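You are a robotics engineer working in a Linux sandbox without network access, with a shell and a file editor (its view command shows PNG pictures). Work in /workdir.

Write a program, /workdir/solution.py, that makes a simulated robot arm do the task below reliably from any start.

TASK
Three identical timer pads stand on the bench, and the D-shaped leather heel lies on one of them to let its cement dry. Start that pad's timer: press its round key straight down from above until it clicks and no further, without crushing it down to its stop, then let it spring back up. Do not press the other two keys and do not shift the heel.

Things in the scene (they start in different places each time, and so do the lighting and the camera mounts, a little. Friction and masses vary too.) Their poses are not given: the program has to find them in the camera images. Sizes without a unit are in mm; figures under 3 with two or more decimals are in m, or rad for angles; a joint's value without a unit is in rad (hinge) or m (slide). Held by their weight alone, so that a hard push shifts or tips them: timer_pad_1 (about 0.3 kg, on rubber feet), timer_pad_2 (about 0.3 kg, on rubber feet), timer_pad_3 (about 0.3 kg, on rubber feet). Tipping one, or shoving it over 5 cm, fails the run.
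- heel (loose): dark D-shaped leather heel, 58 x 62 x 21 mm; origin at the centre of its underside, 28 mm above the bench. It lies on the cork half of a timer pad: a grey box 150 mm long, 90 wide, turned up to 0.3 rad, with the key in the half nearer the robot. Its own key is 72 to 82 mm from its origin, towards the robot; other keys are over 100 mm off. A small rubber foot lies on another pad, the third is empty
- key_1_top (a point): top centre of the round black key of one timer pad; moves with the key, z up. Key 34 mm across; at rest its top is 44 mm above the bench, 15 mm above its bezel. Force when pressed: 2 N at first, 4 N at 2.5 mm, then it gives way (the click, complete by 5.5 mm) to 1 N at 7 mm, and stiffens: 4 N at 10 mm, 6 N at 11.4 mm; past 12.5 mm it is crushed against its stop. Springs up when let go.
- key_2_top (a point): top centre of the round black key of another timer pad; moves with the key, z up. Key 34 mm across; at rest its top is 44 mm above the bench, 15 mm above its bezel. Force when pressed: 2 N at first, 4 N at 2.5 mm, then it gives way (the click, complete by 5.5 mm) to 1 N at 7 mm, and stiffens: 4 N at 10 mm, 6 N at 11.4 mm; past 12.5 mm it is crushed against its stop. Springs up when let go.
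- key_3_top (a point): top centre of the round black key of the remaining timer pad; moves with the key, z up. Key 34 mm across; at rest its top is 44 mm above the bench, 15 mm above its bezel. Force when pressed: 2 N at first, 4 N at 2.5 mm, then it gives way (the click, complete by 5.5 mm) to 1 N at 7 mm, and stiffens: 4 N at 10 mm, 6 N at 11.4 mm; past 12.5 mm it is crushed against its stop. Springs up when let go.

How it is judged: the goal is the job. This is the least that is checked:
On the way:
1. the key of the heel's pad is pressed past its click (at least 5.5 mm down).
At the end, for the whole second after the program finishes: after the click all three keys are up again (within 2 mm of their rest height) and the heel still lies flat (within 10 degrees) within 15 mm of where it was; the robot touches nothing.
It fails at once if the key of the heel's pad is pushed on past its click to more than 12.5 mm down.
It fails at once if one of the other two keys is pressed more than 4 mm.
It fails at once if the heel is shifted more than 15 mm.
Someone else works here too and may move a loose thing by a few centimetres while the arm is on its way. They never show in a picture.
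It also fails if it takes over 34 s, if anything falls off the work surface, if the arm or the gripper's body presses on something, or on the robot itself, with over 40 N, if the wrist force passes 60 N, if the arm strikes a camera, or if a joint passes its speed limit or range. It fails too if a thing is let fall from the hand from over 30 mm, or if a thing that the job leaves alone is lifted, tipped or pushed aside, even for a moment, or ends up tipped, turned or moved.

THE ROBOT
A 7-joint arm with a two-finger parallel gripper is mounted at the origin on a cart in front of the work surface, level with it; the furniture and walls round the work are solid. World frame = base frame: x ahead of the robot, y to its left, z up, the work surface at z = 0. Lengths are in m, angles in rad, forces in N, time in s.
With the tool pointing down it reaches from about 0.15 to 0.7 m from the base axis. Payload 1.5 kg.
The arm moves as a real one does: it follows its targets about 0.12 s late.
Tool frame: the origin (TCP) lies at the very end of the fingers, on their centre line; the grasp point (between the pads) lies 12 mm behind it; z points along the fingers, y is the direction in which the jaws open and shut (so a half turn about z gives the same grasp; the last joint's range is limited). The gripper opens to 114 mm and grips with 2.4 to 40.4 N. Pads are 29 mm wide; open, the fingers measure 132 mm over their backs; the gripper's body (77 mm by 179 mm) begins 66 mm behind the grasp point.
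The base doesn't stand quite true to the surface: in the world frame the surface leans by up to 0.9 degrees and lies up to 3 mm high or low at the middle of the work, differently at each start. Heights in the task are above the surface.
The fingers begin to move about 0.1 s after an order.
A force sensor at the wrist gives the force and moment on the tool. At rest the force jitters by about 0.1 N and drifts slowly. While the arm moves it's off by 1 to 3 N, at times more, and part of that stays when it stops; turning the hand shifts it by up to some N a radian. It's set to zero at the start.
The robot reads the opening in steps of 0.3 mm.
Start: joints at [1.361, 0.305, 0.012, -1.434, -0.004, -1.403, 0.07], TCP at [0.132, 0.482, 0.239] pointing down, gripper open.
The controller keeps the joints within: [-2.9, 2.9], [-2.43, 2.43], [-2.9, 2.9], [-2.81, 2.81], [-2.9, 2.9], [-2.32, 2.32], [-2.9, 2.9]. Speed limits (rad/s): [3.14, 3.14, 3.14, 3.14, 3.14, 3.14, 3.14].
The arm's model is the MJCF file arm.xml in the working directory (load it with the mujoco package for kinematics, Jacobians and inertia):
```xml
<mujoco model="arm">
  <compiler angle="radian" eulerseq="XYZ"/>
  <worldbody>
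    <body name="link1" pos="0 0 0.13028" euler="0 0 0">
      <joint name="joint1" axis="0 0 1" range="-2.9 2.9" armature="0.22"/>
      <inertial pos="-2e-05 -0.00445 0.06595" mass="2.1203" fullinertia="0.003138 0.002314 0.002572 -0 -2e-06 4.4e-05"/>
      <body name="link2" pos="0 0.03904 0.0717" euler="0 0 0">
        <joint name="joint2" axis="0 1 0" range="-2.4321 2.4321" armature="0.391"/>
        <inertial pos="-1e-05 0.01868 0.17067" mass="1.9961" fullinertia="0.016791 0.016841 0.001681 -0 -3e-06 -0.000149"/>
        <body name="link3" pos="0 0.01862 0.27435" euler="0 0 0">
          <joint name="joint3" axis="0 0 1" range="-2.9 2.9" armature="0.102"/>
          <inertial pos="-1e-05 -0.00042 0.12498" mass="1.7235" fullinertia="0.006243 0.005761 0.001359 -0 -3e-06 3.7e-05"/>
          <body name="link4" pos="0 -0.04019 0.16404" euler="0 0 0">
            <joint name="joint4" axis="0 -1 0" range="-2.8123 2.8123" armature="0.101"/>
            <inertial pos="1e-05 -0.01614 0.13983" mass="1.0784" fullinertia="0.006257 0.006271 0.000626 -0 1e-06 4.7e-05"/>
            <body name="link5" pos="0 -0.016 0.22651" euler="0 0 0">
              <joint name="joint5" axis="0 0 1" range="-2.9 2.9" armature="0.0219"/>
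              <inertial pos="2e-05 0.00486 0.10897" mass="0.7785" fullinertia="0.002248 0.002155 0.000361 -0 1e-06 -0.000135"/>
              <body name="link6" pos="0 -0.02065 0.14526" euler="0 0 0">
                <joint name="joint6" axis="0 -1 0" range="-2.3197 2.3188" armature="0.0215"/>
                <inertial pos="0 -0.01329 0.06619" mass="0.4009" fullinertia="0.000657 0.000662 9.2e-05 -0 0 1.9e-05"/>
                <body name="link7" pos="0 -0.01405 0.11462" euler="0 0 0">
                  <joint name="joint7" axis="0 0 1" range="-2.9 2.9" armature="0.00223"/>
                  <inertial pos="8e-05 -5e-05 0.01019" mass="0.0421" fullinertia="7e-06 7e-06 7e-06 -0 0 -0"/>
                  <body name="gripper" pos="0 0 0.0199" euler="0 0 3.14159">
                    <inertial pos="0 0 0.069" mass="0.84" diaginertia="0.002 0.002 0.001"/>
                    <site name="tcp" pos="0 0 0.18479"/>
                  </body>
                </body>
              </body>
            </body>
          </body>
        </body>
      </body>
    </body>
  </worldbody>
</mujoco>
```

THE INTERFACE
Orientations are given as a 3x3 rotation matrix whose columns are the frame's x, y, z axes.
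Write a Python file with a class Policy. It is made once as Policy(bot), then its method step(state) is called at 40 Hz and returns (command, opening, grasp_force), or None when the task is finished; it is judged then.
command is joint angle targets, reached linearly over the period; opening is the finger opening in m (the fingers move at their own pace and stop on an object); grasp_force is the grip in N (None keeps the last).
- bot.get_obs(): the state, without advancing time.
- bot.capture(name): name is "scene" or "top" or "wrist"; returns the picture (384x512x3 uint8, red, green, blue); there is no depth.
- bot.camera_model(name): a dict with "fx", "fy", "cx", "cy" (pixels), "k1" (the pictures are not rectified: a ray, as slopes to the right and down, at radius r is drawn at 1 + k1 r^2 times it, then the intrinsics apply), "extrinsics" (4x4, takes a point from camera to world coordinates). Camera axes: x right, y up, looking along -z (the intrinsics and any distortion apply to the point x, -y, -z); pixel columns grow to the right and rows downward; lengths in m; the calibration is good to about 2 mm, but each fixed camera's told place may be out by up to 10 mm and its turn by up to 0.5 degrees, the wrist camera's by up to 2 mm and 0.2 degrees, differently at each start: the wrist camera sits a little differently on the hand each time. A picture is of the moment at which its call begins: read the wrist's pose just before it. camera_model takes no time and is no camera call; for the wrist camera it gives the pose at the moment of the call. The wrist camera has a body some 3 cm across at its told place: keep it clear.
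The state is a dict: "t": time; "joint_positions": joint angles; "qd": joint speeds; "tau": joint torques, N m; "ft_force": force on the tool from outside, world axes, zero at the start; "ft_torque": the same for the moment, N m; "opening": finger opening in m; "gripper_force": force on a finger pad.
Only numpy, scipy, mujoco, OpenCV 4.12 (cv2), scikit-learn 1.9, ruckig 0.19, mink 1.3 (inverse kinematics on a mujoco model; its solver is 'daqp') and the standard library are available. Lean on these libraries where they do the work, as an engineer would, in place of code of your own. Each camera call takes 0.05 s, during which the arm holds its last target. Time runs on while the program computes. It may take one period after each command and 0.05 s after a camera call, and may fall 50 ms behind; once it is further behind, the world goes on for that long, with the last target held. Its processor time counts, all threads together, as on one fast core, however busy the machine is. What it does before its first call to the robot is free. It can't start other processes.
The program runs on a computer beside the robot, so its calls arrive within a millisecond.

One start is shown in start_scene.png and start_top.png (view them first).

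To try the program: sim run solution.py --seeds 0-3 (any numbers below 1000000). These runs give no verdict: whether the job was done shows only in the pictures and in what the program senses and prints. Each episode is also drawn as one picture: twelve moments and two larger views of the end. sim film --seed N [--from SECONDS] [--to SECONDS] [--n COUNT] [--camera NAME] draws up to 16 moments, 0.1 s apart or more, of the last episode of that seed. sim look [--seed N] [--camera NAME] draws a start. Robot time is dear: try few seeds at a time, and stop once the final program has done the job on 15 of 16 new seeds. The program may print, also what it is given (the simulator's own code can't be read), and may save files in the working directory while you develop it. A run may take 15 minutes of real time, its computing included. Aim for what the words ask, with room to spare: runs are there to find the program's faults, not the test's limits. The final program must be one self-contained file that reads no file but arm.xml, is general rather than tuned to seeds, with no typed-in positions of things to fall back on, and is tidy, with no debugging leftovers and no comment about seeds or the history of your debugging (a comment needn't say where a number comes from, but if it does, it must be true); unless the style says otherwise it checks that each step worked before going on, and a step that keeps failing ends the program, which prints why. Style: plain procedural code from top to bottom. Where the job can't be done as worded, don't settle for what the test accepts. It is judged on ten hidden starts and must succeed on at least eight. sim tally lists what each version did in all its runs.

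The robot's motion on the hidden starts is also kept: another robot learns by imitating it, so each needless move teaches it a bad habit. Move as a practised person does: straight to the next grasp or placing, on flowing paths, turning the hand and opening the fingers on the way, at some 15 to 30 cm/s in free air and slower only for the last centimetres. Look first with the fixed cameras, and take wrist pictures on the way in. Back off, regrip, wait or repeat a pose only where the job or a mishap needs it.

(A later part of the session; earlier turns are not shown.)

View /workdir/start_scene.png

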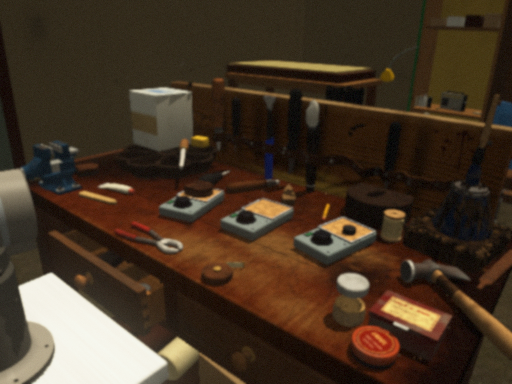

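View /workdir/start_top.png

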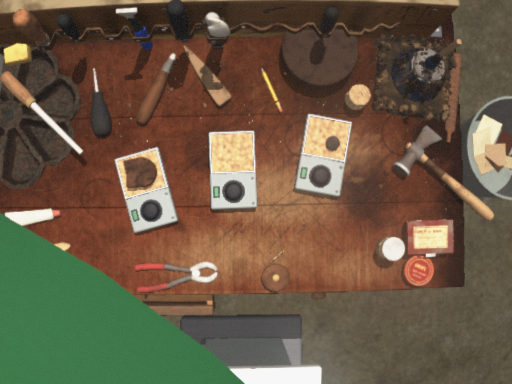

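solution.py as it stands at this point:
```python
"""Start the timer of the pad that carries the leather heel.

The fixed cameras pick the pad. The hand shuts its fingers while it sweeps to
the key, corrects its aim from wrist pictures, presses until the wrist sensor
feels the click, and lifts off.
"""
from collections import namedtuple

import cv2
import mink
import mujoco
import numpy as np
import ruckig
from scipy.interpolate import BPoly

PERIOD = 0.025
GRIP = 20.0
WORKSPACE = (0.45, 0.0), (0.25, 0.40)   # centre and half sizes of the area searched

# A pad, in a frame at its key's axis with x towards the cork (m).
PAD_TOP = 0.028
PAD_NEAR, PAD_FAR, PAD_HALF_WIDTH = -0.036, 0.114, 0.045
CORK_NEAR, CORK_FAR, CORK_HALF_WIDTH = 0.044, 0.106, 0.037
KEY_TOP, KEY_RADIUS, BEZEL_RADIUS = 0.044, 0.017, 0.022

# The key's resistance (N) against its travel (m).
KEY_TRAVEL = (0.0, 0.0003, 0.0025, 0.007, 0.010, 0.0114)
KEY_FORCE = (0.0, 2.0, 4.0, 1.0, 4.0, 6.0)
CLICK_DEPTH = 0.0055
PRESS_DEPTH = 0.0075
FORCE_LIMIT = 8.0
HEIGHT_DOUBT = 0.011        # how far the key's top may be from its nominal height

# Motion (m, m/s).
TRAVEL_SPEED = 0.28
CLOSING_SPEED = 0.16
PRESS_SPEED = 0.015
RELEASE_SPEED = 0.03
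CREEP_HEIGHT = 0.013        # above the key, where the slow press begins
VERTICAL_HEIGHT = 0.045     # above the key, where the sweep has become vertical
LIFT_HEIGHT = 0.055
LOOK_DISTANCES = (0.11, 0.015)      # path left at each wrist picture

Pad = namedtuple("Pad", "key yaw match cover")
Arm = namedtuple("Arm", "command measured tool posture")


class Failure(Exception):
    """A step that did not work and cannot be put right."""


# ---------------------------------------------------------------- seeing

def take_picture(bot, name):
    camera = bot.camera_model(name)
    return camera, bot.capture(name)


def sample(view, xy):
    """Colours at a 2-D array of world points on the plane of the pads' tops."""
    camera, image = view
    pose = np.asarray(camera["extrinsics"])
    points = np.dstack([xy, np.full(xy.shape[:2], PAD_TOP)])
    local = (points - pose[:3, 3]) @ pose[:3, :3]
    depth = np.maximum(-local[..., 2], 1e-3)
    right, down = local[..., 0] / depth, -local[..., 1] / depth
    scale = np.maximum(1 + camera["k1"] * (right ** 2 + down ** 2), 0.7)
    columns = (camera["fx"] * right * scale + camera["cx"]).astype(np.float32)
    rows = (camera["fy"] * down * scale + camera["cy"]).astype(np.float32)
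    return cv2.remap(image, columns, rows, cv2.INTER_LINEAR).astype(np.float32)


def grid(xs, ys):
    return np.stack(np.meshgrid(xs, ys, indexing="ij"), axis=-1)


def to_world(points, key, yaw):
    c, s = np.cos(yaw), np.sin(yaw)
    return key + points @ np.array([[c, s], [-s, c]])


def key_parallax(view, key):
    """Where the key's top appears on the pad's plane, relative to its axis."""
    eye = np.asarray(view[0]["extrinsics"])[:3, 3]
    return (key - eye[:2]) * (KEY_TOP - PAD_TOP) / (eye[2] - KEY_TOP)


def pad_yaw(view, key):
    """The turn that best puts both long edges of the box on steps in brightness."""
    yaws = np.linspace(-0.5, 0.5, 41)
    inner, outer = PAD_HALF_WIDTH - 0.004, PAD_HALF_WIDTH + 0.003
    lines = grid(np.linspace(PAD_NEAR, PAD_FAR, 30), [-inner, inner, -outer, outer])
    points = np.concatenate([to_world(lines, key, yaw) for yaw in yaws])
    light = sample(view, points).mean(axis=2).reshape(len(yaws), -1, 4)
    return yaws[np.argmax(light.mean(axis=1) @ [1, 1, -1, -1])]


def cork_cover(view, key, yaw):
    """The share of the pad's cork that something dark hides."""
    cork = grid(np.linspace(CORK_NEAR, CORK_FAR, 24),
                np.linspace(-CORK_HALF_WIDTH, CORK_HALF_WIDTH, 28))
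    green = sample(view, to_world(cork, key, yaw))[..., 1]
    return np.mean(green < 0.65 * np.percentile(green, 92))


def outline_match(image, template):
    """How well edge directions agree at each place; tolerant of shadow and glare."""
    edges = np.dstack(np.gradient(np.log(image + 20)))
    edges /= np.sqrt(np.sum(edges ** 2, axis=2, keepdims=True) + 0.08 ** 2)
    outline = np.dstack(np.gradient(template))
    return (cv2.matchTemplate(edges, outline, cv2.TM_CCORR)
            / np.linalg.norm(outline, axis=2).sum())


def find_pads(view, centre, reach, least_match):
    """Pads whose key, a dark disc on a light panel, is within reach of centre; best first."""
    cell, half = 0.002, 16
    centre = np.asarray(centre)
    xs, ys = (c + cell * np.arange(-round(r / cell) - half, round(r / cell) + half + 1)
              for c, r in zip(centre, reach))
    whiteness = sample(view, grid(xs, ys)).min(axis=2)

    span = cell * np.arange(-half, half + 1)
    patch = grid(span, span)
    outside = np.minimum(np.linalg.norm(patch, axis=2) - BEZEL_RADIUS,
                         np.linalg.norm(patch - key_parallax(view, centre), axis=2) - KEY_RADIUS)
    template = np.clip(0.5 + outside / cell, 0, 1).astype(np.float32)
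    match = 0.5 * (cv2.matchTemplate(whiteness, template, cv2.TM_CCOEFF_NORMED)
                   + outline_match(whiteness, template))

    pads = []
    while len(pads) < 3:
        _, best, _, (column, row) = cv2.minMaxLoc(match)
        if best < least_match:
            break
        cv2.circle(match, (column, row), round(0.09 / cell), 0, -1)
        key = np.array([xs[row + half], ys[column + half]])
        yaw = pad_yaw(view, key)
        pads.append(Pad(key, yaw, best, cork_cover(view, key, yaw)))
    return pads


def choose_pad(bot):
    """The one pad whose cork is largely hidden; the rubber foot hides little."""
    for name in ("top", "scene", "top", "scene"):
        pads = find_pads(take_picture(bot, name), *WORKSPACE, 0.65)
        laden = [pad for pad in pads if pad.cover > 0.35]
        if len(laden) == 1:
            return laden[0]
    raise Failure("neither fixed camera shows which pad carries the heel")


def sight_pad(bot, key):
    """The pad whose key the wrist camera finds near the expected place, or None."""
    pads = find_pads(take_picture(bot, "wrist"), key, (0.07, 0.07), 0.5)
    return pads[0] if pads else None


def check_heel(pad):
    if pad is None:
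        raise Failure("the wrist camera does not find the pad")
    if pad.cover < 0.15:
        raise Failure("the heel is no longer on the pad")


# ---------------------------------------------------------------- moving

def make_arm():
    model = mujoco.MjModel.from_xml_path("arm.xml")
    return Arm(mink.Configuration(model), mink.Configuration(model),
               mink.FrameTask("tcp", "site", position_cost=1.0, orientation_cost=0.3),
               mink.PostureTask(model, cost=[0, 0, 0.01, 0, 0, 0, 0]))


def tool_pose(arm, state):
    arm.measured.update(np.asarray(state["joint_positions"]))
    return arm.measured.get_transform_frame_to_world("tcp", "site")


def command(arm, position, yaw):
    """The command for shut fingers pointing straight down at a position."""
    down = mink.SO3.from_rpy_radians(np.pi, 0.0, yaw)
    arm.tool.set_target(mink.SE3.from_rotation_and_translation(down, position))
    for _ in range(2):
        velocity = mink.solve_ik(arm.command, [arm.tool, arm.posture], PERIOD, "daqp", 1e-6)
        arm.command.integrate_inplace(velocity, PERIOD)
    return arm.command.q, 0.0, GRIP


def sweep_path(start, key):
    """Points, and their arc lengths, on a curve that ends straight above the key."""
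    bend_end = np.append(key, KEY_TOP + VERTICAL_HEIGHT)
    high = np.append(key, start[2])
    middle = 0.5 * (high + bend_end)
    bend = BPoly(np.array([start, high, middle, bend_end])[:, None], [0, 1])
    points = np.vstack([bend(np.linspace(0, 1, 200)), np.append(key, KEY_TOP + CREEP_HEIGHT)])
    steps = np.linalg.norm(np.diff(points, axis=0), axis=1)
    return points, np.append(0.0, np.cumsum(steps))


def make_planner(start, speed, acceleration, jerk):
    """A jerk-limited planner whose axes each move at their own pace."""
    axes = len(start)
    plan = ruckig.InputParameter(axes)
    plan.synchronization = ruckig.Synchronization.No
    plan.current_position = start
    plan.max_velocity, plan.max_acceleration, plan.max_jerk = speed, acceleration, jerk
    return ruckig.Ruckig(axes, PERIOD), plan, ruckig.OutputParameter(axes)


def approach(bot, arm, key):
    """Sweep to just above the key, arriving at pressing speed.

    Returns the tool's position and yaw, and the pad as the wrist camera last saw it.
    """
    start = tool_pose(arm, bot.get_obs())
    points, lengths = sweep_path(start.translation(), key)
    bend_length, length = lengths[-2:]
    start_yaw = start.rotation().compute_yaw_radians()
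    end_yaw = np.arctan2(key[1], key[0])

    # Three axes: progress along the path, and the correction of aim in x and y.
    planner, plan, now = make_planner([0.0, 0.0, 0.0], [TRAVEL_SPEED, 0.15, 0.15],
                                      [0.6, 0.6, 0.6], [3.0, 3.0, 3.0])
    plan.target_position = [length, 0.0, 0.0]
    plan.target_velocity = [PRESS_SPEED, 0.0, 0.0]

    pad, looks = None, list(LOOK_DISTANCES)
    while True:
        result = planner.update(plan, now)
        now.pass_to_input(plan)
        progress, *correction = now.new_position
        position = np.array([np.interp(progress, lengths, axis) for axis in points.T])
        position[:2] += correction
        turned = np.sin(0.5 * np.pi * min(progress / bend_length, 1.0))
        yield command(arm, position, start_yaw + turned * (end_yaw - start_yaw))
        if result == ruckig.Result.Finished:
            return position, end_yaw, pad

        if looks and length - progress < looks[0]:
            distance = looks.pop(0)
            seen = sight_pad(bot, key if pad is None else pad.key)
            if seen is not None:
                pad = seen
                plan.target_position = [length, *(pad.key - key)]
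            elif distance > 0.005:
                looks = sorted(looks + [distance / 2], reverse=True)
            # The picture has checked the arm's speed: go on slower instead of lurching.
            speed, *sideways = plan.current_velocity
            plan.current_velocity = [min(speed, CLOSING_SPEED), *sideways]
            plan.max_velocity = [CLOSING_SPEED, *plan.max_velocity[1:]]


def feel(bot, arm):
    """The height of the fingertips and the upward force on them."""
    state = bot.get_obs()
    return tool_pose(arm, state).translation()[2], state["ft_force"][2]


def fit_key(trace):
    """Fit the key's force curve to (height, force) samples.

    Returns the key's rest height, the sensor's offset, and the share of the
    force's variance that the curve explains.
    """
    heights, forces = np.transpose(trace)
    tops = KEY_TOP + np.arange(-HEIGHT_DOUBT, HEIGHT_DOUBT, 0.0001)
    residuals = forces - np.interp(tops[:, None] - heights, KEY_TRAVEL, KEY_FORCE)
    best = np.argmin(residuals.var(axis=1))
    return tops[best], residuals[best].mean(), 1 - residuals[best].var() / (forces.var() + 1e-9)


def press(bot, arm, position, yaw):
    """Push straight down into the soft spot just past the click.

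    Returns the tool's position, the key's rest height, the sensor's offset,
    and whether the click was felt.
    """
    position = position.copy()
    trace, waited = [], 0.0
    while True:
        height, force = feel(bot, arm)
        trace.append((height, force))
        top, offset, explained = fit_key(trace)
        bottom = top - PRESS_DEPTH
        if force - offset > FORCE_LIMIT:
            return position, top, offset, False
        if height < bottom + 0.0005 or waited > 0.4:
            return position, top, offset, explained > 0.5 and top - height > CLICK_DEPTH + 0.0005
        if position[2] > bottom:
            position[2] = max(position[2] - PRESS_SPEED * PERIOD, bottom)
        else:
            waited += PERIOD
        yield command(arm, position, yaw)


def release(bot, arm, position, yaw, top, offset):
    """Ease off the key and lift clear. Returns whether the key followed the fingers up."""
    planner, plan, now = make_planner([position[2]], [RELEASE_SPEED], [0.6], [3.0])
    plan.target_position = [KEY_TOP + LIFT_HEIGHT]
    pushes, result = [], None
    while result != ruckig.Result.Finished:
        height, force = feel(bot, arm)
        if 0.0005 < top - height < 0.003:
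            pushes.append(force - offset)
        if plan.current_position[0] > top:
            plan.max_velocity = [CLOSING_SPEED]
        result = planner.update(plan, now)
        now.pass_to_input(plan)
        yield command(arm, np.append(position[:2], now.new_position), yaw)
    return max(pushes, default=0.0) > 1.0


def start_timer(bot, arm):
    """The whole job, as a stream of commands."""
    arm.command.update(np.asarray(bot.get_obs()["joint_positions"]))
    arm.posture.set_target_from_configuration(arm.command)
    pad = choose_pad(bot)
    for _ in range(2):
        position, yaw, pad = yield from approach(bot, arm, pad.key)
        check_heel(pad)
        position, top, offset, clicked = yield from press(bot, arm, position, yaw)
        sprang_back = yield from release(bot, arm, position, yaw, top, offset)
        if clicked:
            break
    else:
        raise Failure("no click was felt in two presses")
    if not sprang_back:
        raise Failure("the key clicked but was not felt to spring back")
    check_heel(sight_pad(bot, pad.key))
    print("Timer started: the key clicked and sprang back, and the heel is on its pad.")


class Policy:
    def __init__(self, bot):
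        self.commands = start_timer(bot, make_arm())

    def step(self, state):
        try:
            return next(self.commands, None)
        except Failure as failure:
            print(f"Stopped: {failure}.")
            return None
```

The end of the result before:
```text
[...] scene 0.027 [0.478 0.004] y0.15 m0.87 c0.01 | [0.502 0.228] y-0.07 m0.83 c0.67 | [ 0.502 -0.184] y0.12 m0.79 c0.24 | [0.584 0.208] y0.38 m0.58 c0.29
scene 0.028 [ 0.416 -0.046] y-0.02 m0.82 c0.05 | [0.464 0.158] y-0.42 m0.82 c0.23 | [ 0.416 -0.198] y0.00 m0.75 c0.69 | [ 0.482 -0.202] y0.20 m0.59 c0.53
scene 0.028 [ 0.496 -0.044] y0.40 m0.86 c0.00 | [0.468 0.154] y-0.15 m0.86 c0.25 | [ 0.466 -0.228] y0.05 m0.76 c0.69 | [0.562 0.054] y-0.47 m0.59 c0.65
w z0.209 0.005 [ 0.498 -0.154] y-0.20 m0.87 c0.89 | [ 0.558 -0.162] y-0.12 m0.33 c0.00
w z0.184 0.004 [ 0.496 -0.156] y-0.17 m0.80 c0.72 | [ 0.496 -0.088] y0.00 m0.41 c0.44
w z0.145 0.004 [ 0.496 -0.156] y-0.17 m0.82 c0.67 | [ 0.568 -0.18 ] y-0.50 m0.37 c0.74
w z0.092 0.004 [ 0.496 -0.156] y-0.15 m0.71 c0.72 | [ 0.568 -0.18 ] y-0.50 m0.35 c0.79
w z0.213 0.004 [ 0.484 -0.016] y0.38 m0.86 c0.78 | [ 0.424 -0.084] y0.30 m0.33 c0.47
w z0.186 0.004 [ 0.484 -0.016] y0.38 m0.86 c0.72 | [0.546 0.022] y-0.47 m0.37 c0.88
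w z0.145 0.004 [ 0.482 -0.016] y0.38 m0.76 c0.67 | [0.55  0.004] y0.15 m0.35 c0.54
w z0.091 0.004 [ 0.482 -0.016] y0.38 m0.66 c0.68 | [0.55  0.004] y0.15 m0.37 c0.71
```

```bash
cd /workdir; sed -i 's/\*WORKSPACE, 0.65)/*WORKSPACE, 0.7)/; s/pad.cover > 0.35/pad.cover > 0.42/' solution.py
cat >> devtail.py <<'E'
_pr,_fk=press,fit_key
def fit_key(tr):
    r=_fk(tr);_L['fit']=r;return r
def press(*a):
    r=yield from _pr(*a);print('press xy',r[0][:2],'top %.4f offset %.2f explained %.2f'%_L['fit'],r[3]);return r
_rl=release
def release(bot,arm,*a):
    r=yield from _rl(bot,arm,*a)
    print('max depth %.1f mm'%(1e3*(_L['fit'][0]-min(tool_pose(arm,s).translation()[2] for s,_ in _L['steps'][-70:]))));return r
E
cat solution.py devtail.py > dev.py; sim run dev.py --seeds 2-5 && python3 plot.py 4
```

View /workdir/m.png

View /workdir/m2.png

```text
seed 2: ran (6.82 s)
  peaks (forces smoothed over 0.04 s; joint_speed as a share of its limit): {'wrist_N': 4.07, 'joint_speed': 0.2}
  printed:
    top t=0.00
       [ 0.484 -0.17 ] y-0.05 m0.92 c0.00 | [0.486 0.18 ] y-0.12 m0.92 c0.75 | [0.512 0.024] y-0.35 m0.90 c0.14
    wrist t=2.05
       [0.478 0.176] y-0.15 m0.88 c0.73
    wrist t=2.70
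       [0.476 0.176] y-0.12 m0.68 c0.73
    press xy [0.476 0.176] top 0.0461 offset 0.36 explained 0.95 True
    max depth 7.9 mm
    wrist t=5.47
       [0.476 0.176] y-0.12 m0.73 c0.72
    Timer started: the key clicked and sprang back, and the heel is on its pad.
    data/r_1799215704242626747.pk
seed 3: ran (7.6 s)
  peaks (forces smoothed over 0.04 s; joint_speed as a share of its limit): {'wrist_N': 4.02, 'joint_speed': 0.24}
  printed:
    top t=0.00
       [0.5  0.19] y0.03 m0.90 c0.00 | [ 0.474 -0.162] y-0.30 m0.87 c0.12 | [ 0.464 -0.024] y0.28 m0.86 c0.60
    wrist t=2.52
       [ 0.464 -0.016] y0.30 m0.76 c0.65
    wrist t=3.15
       [ 0.464 -0.016] y0.30 m0.68 c0.76
    press xy [ 0.464 -0.016] top 0.0417 offset -0.17 explained 0.97 True
    max depth 7.8 mm
    wrist t=6.25
       [ 0.464 -0.016] y0.30 m0.69 c0.76
    Timer started: the key clicked and sprang back, and the heel is on its pad.
    data/r_1799215703987670223.pk
seed 4: ran (6.62 s)
  peaks (forces smoothed over 0.04 s; joint_speed as a share of its limit): {'wrist_N': 4.27, 'joint_speed': 0.2}
  printed:
    top t=0.00
       [0.478 0.194] y-0.02 m0.92 c0.65 | [0.472 0.   ] y0.03 m0.91 c0.00 | [ 0.506 -0.174] y0.08 m0.91 c0.12
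    wrist t=2.00
       [0.486 0.19 ] y-0.02 m0.88 c0.71
    wrist t=2.65
       [0.486 0.19 ] y-0.02 m0.66 c0.73
    press xy [0.486 0.19 ] top 0.0479 offset 0.13 explained 0.94 True
    max depth 7.8 mm
    wrist t=5.28
       [0.486 0.19 ] y-0.02 m0.66 c0.72
    Timer started: the key clicked and sprang back, and the heel is on its pad.
    data/r_1799215703248252277.pk
seed 5: ran (8.0 s)
  peaks (forces smoothed over 0.04 s; joint_speed as a share of its limit): {'wrist_N': 4.09, 'joint_speed': 0.26}
  printed:
    top t=0.00
       [ 0.46  -0.158] y-0.02 m0.91 c0.63 | [ 0.462 -0.004] y0.00 m0.89 c0.00 | [0.518 0.206] y-0.38 m0.88 c0.12
    wrist t=2.92
       [ 0.464 -0.16 ] y-0.02 m0.82 c0.70
    wrist t=3.55
       [ 0.464 -0.162] y0.00 m0.65 c0.70
    press xy [ 0.464 -0.162] top 0.0422 offset 0.15 explained 0.92 True
    max depth 8.0 mm
    wrist t=6.65
       [ 0.464 -0.16 ] y-0.02 m0.65 c0.70
    Timer started: the key clicked and sprang back, and the heel is on its pad.
    data/r_1799215704158288362.pk
seed 2 drawn, picture: /workdir/pics/film_8_2.png
seed 3 drawn, picture: /workdir/pics/film_8_3.png
seed 4 drawn, picture: /workdir/pics/film_8_4.png
seed 5 drawn, picture: /workdir/pics/film_8_5.png
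4 run
```

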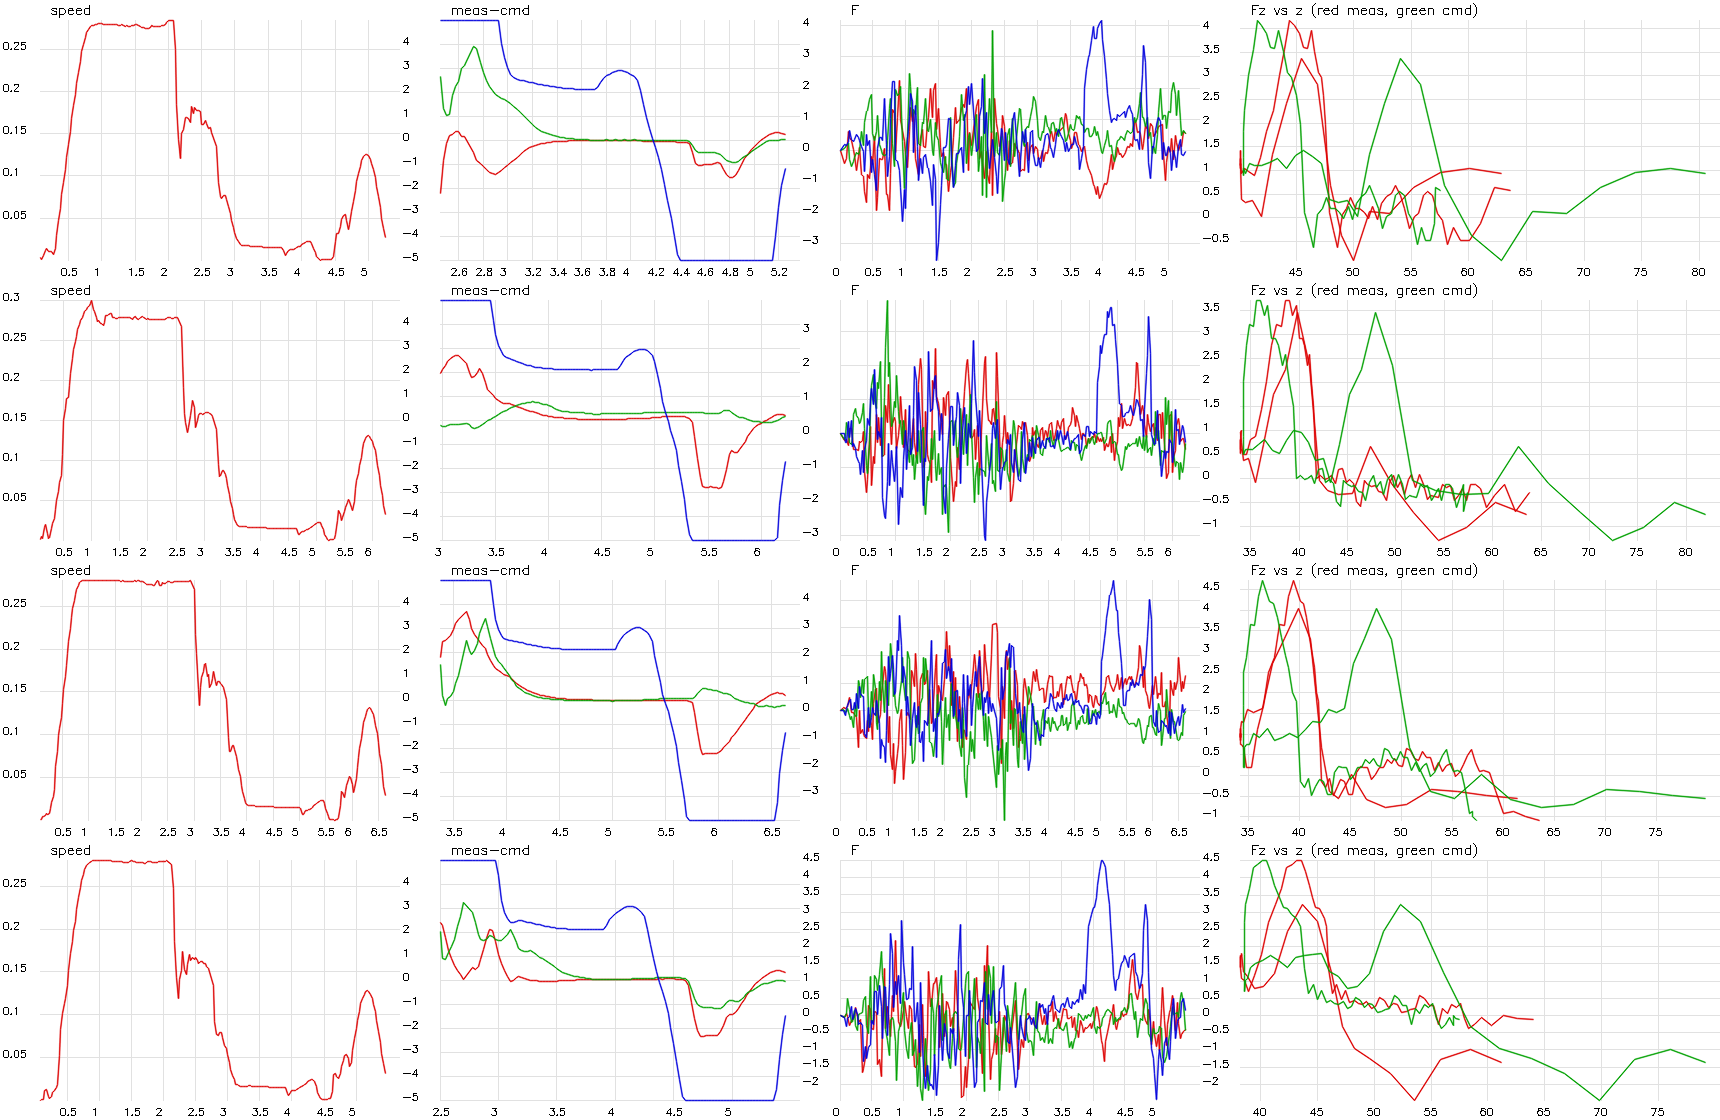

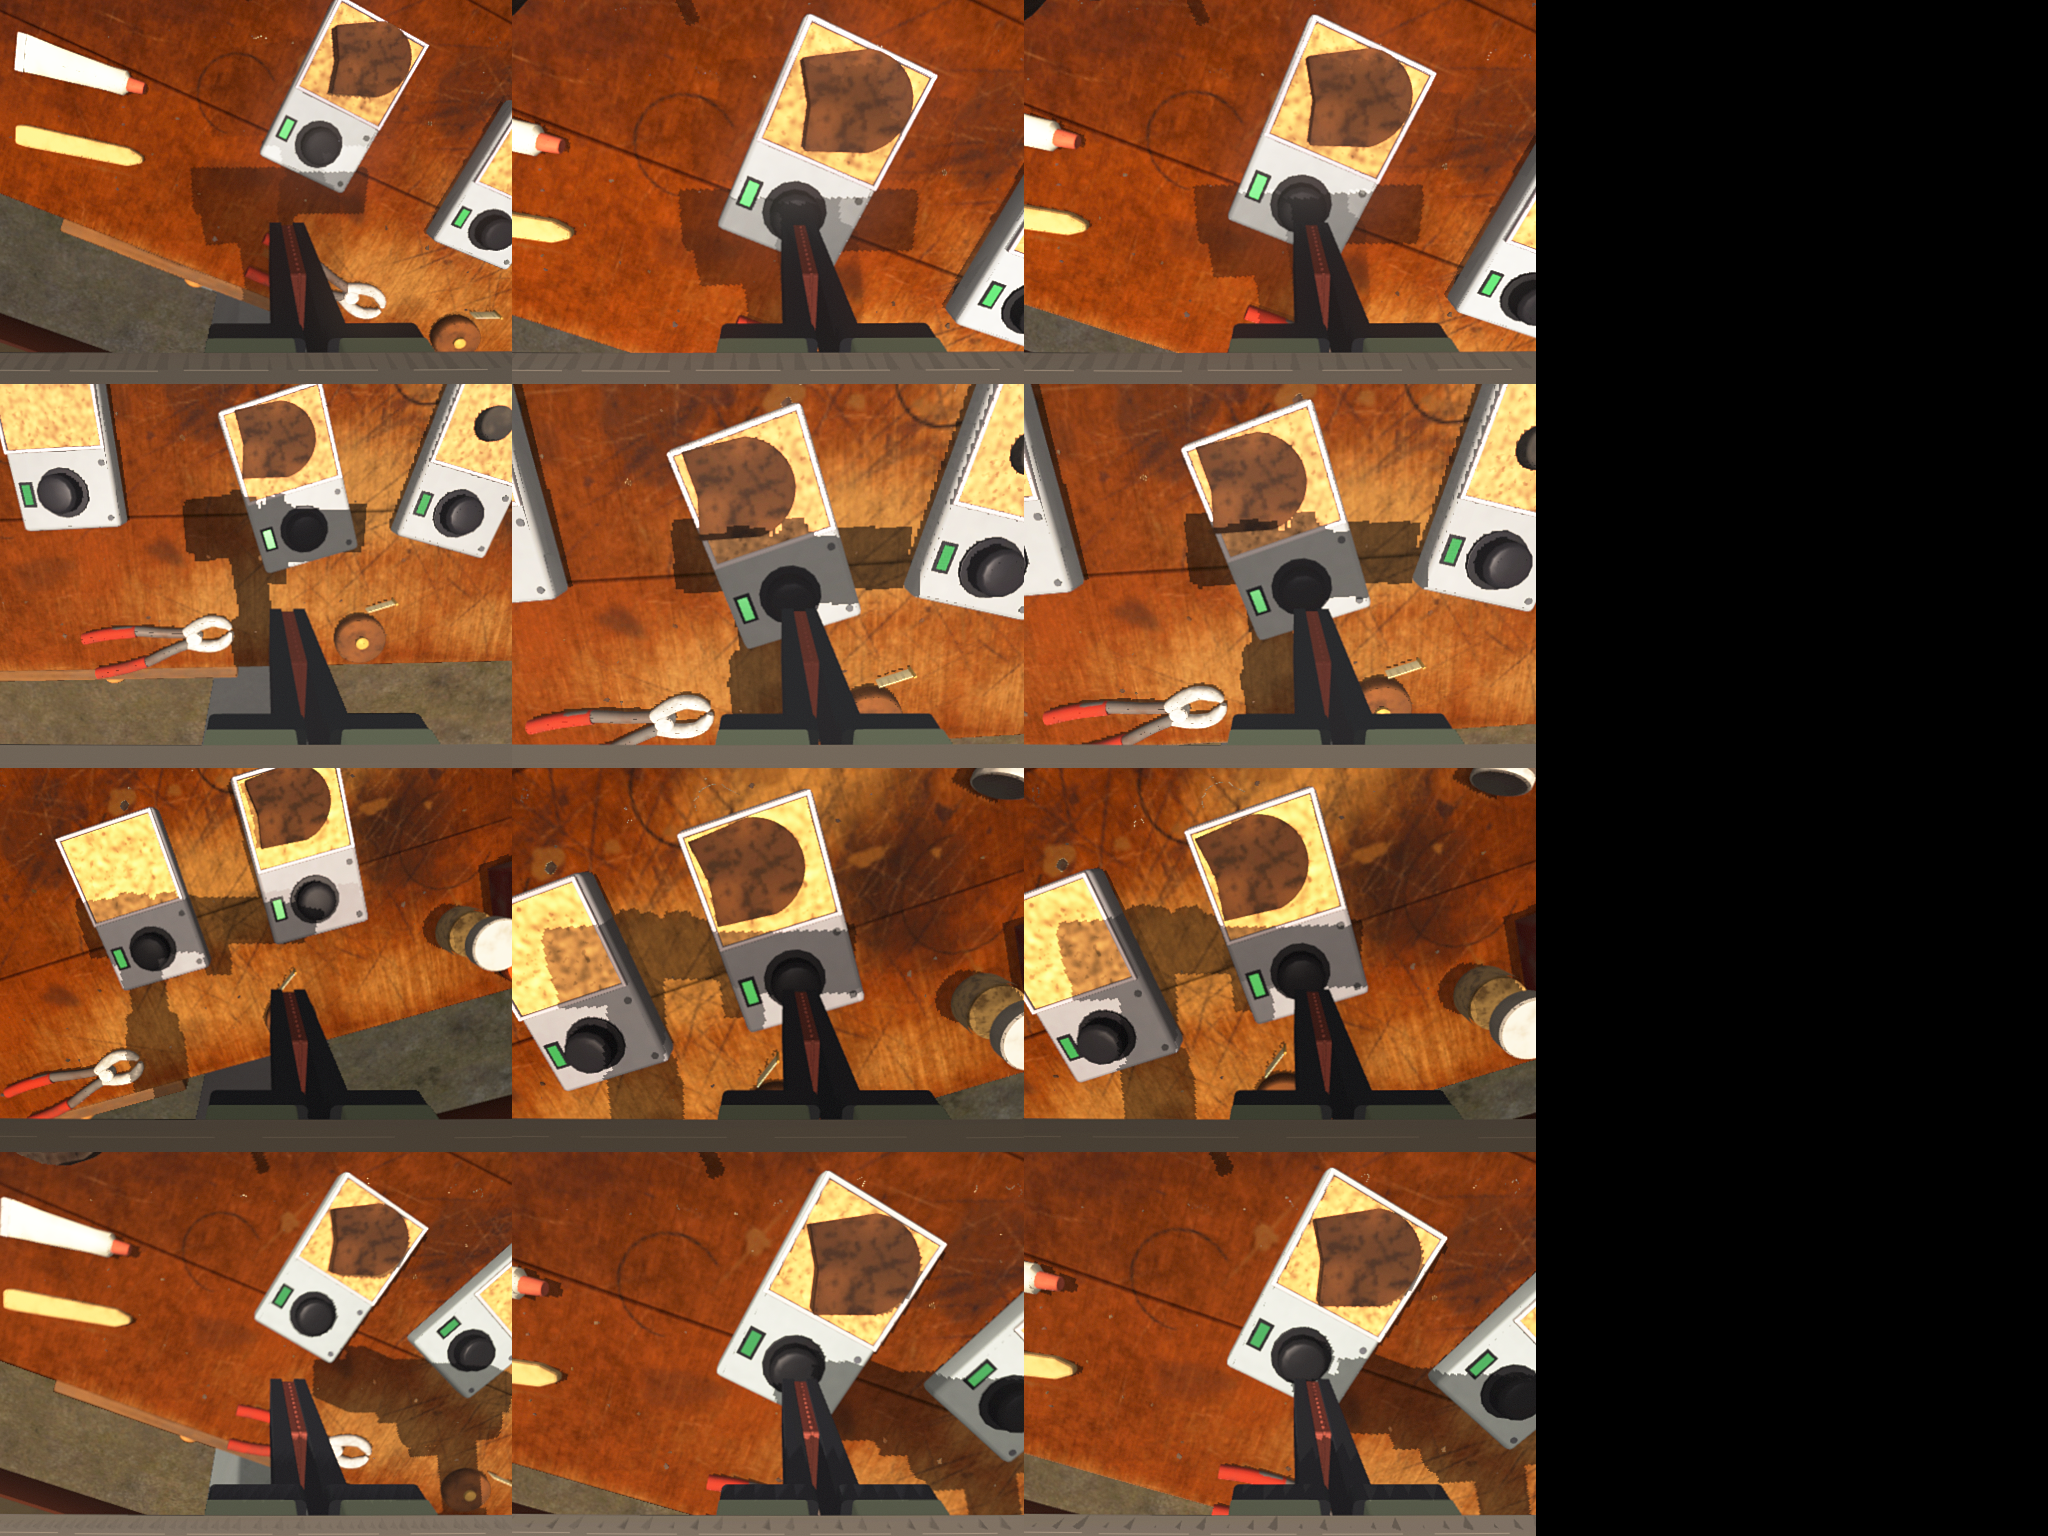

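```bash
cd /workdir; python3 - <<'E'
s=open('solution.py').read()
s=s.replace('''    print("Timer started: the key clicked and sprang back, and the heel is on its pad.")''','''    print(f"Timer started: the key at x {pad.key[0]:.3f}, y {pad.key[1]:.3f}, z {top:.4f} "
          "clicked and sprang back, and the heel is on its pad.")''')
s=s.replace("# The picture has checked the arm's speed: go on slower instead of lurching.","# The arm slows while a picture is taken: go on slower instead of lurching.")
open('solution.py','w').write(s)
E
cat > stress.py <<'E'
import numpy as np,solution as S
rng=np.random.default_rng(0);worst=np.zeros(4)
for i in range(200):
    arm=S.make_arm();q=np.array([1.361,.305,.012,-1.434,-.004,-1.403,.07]);arm.command.update(q);arm.posture.set_target_from_configuration(arm.command)
    class B: get_obs=lambda s:{'joint_positions':q}
    key=rng.uniform([.42,-.25],[.58,.25])
    S.sight_pad=lambda b,k:None if rng.random()<.2 else S.Pad(k+rng.choice([0,.002,.03])*rng.uniform(-1,1,2),0,1,.6)
    g=S.approach(B(),arm,key);Q=[]
    try:
        while 1:Q.append(next(g)[0])
    except StopIteration as e: pos,yaw,pad=e.value
    P=np.array([S.tool_pose(arm,{'joint_positions':x}).translation() for x in Q])
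    worst=np.maximum(worst,[np.diff(P[:,2]).max(),abs(np.diff(Q,axis=0)).max()*40,np.linalg.norm(P[-1]-np.append(pad.key if pad else key,.057)),len(Q)/40])
print('rise/step, joint speed, end error, time',worst)
E
python3 stress.py
cat solution.py devtail.py - > fault.py <<'E'
_tp2,_sp,_pr2,_n=take_picture,sight_pad,press,[0,0]
def take_picture(bot,name):
    c,i=_tp2(bot,name);return c,(i*0 if name=='top' else i)
def sight_pad(bot,k):
    p=_sp(bot,k);_n[0]+=1
    return p._replace(key=p.key+[.02,.025]) if _n[0]==1 else p
def press(*a):
    r=yield from _pr2(*a);_n[1]+=1
    return (*r[:3],r[3] and _n[1]>1)
E
sim run fault.py --seeds 6-7; python3 plot.py 2
```

View /workdir/m2.png

```text
rise/step, joint speed, end error, time [6.84750108e-05 9.07982657e-01 1.76961024e-12 4.52500000e+00]
seed 6: ran (11.45 s)
  peaks (forces smoothed over 0.04 s; joint_speed as a share of its limit): {'wrist_N': 4.17, 'joint_speed': 0.25}
  printed:
    top t=0.00
       
    scene t=0.05
       [0.546 0.004] y0.38 m0.91 c0.00 | [0.51  0.204] y-0.15 m0.89 c0.22 | [ 0.52  -0.188] y0.05 m0.80 c0.67
    wrist t=3.17
       [ 0.506 -0.198] y0.03 m0.92 c0.68
    wrist t=3.80
       [ 0.504 -0.197] y0.05 m0.66 c0.71
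    press xy [ 0.504 -0.197] top 0.0470 offset 0.31 explained 0.92 True
    max depth 7.8 mm
    wrist t=6.90
       [ 0.504 -0.197] y0.05 m0.76 c0.69
    wrist t=7.38
       [ 0.504 -0.197] y0.05 m0.73 c0.70
    press xy [ 0.504 -0.197] top 0.0471 offset 0.33 explained 0.94 True
    max depth 7.9 mm
    wrist t=10.10
       [ 0.504 -0.197] y0.05 m0.75 c0.69
    Timer started: the key at x 0.504, y -0.197, z 0.0471 clicked and sprang back, and the heel is on its pad.
    data/r_1799215753128435834.pk
seed 7: ran (11.72 s)
  peaks (forces smoothed over 0.04 s; joint_speed as a share of its limit): {'wrist_N': 4.13, 'joint_speed': 0.25}
  printed:
    top t=0.00
       
    scene t=0.05
       [0.472 0.004] y0.15 m0.83 c0.18 | [0.5   0.198] y0.08 m0.83 c0.01 | [ 0.502 -0.184] y-0.02 m0.77 c0.68
    wrist t=3.10
       [ 0.514 -0.178] y-0.07 m0.82 c0.74
    wrist t=3.77
       [ 0.514 -0.179] y-0.05 m0.67 c0.73
    press xy [ 0.514 -0.179] top 0.0441 offset 0.23 explained 0.95 True
    max depth 8.0 mm
    wrist t=7.03
       [ 0.514 -0.179] y-0.05 m0.73 c0.71
    wrist t=7.50
       [ 0.514 -0.179] y-0.05 m0.70 c0.71
    press xy [ 0.514 -0.179] top 0.0442 offset 0.04 explained 0.94 True
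    max depth 8.0 mm
    wrist t=10.38
       [ 0.514 -0.179] y-0.05 m0.73 c0.71
    Timer started: the key at x 0.514, y -0.179, z 0.0442 clicked and sprang back, and the heel is on its pad.
    data/r_1799215754928435926.pk
seed 6 drawn, picture: /workdir/pics/film_10_6.png
seed 7 drawn, picture: /workdir/pics/film_10_7.png
2 run
```

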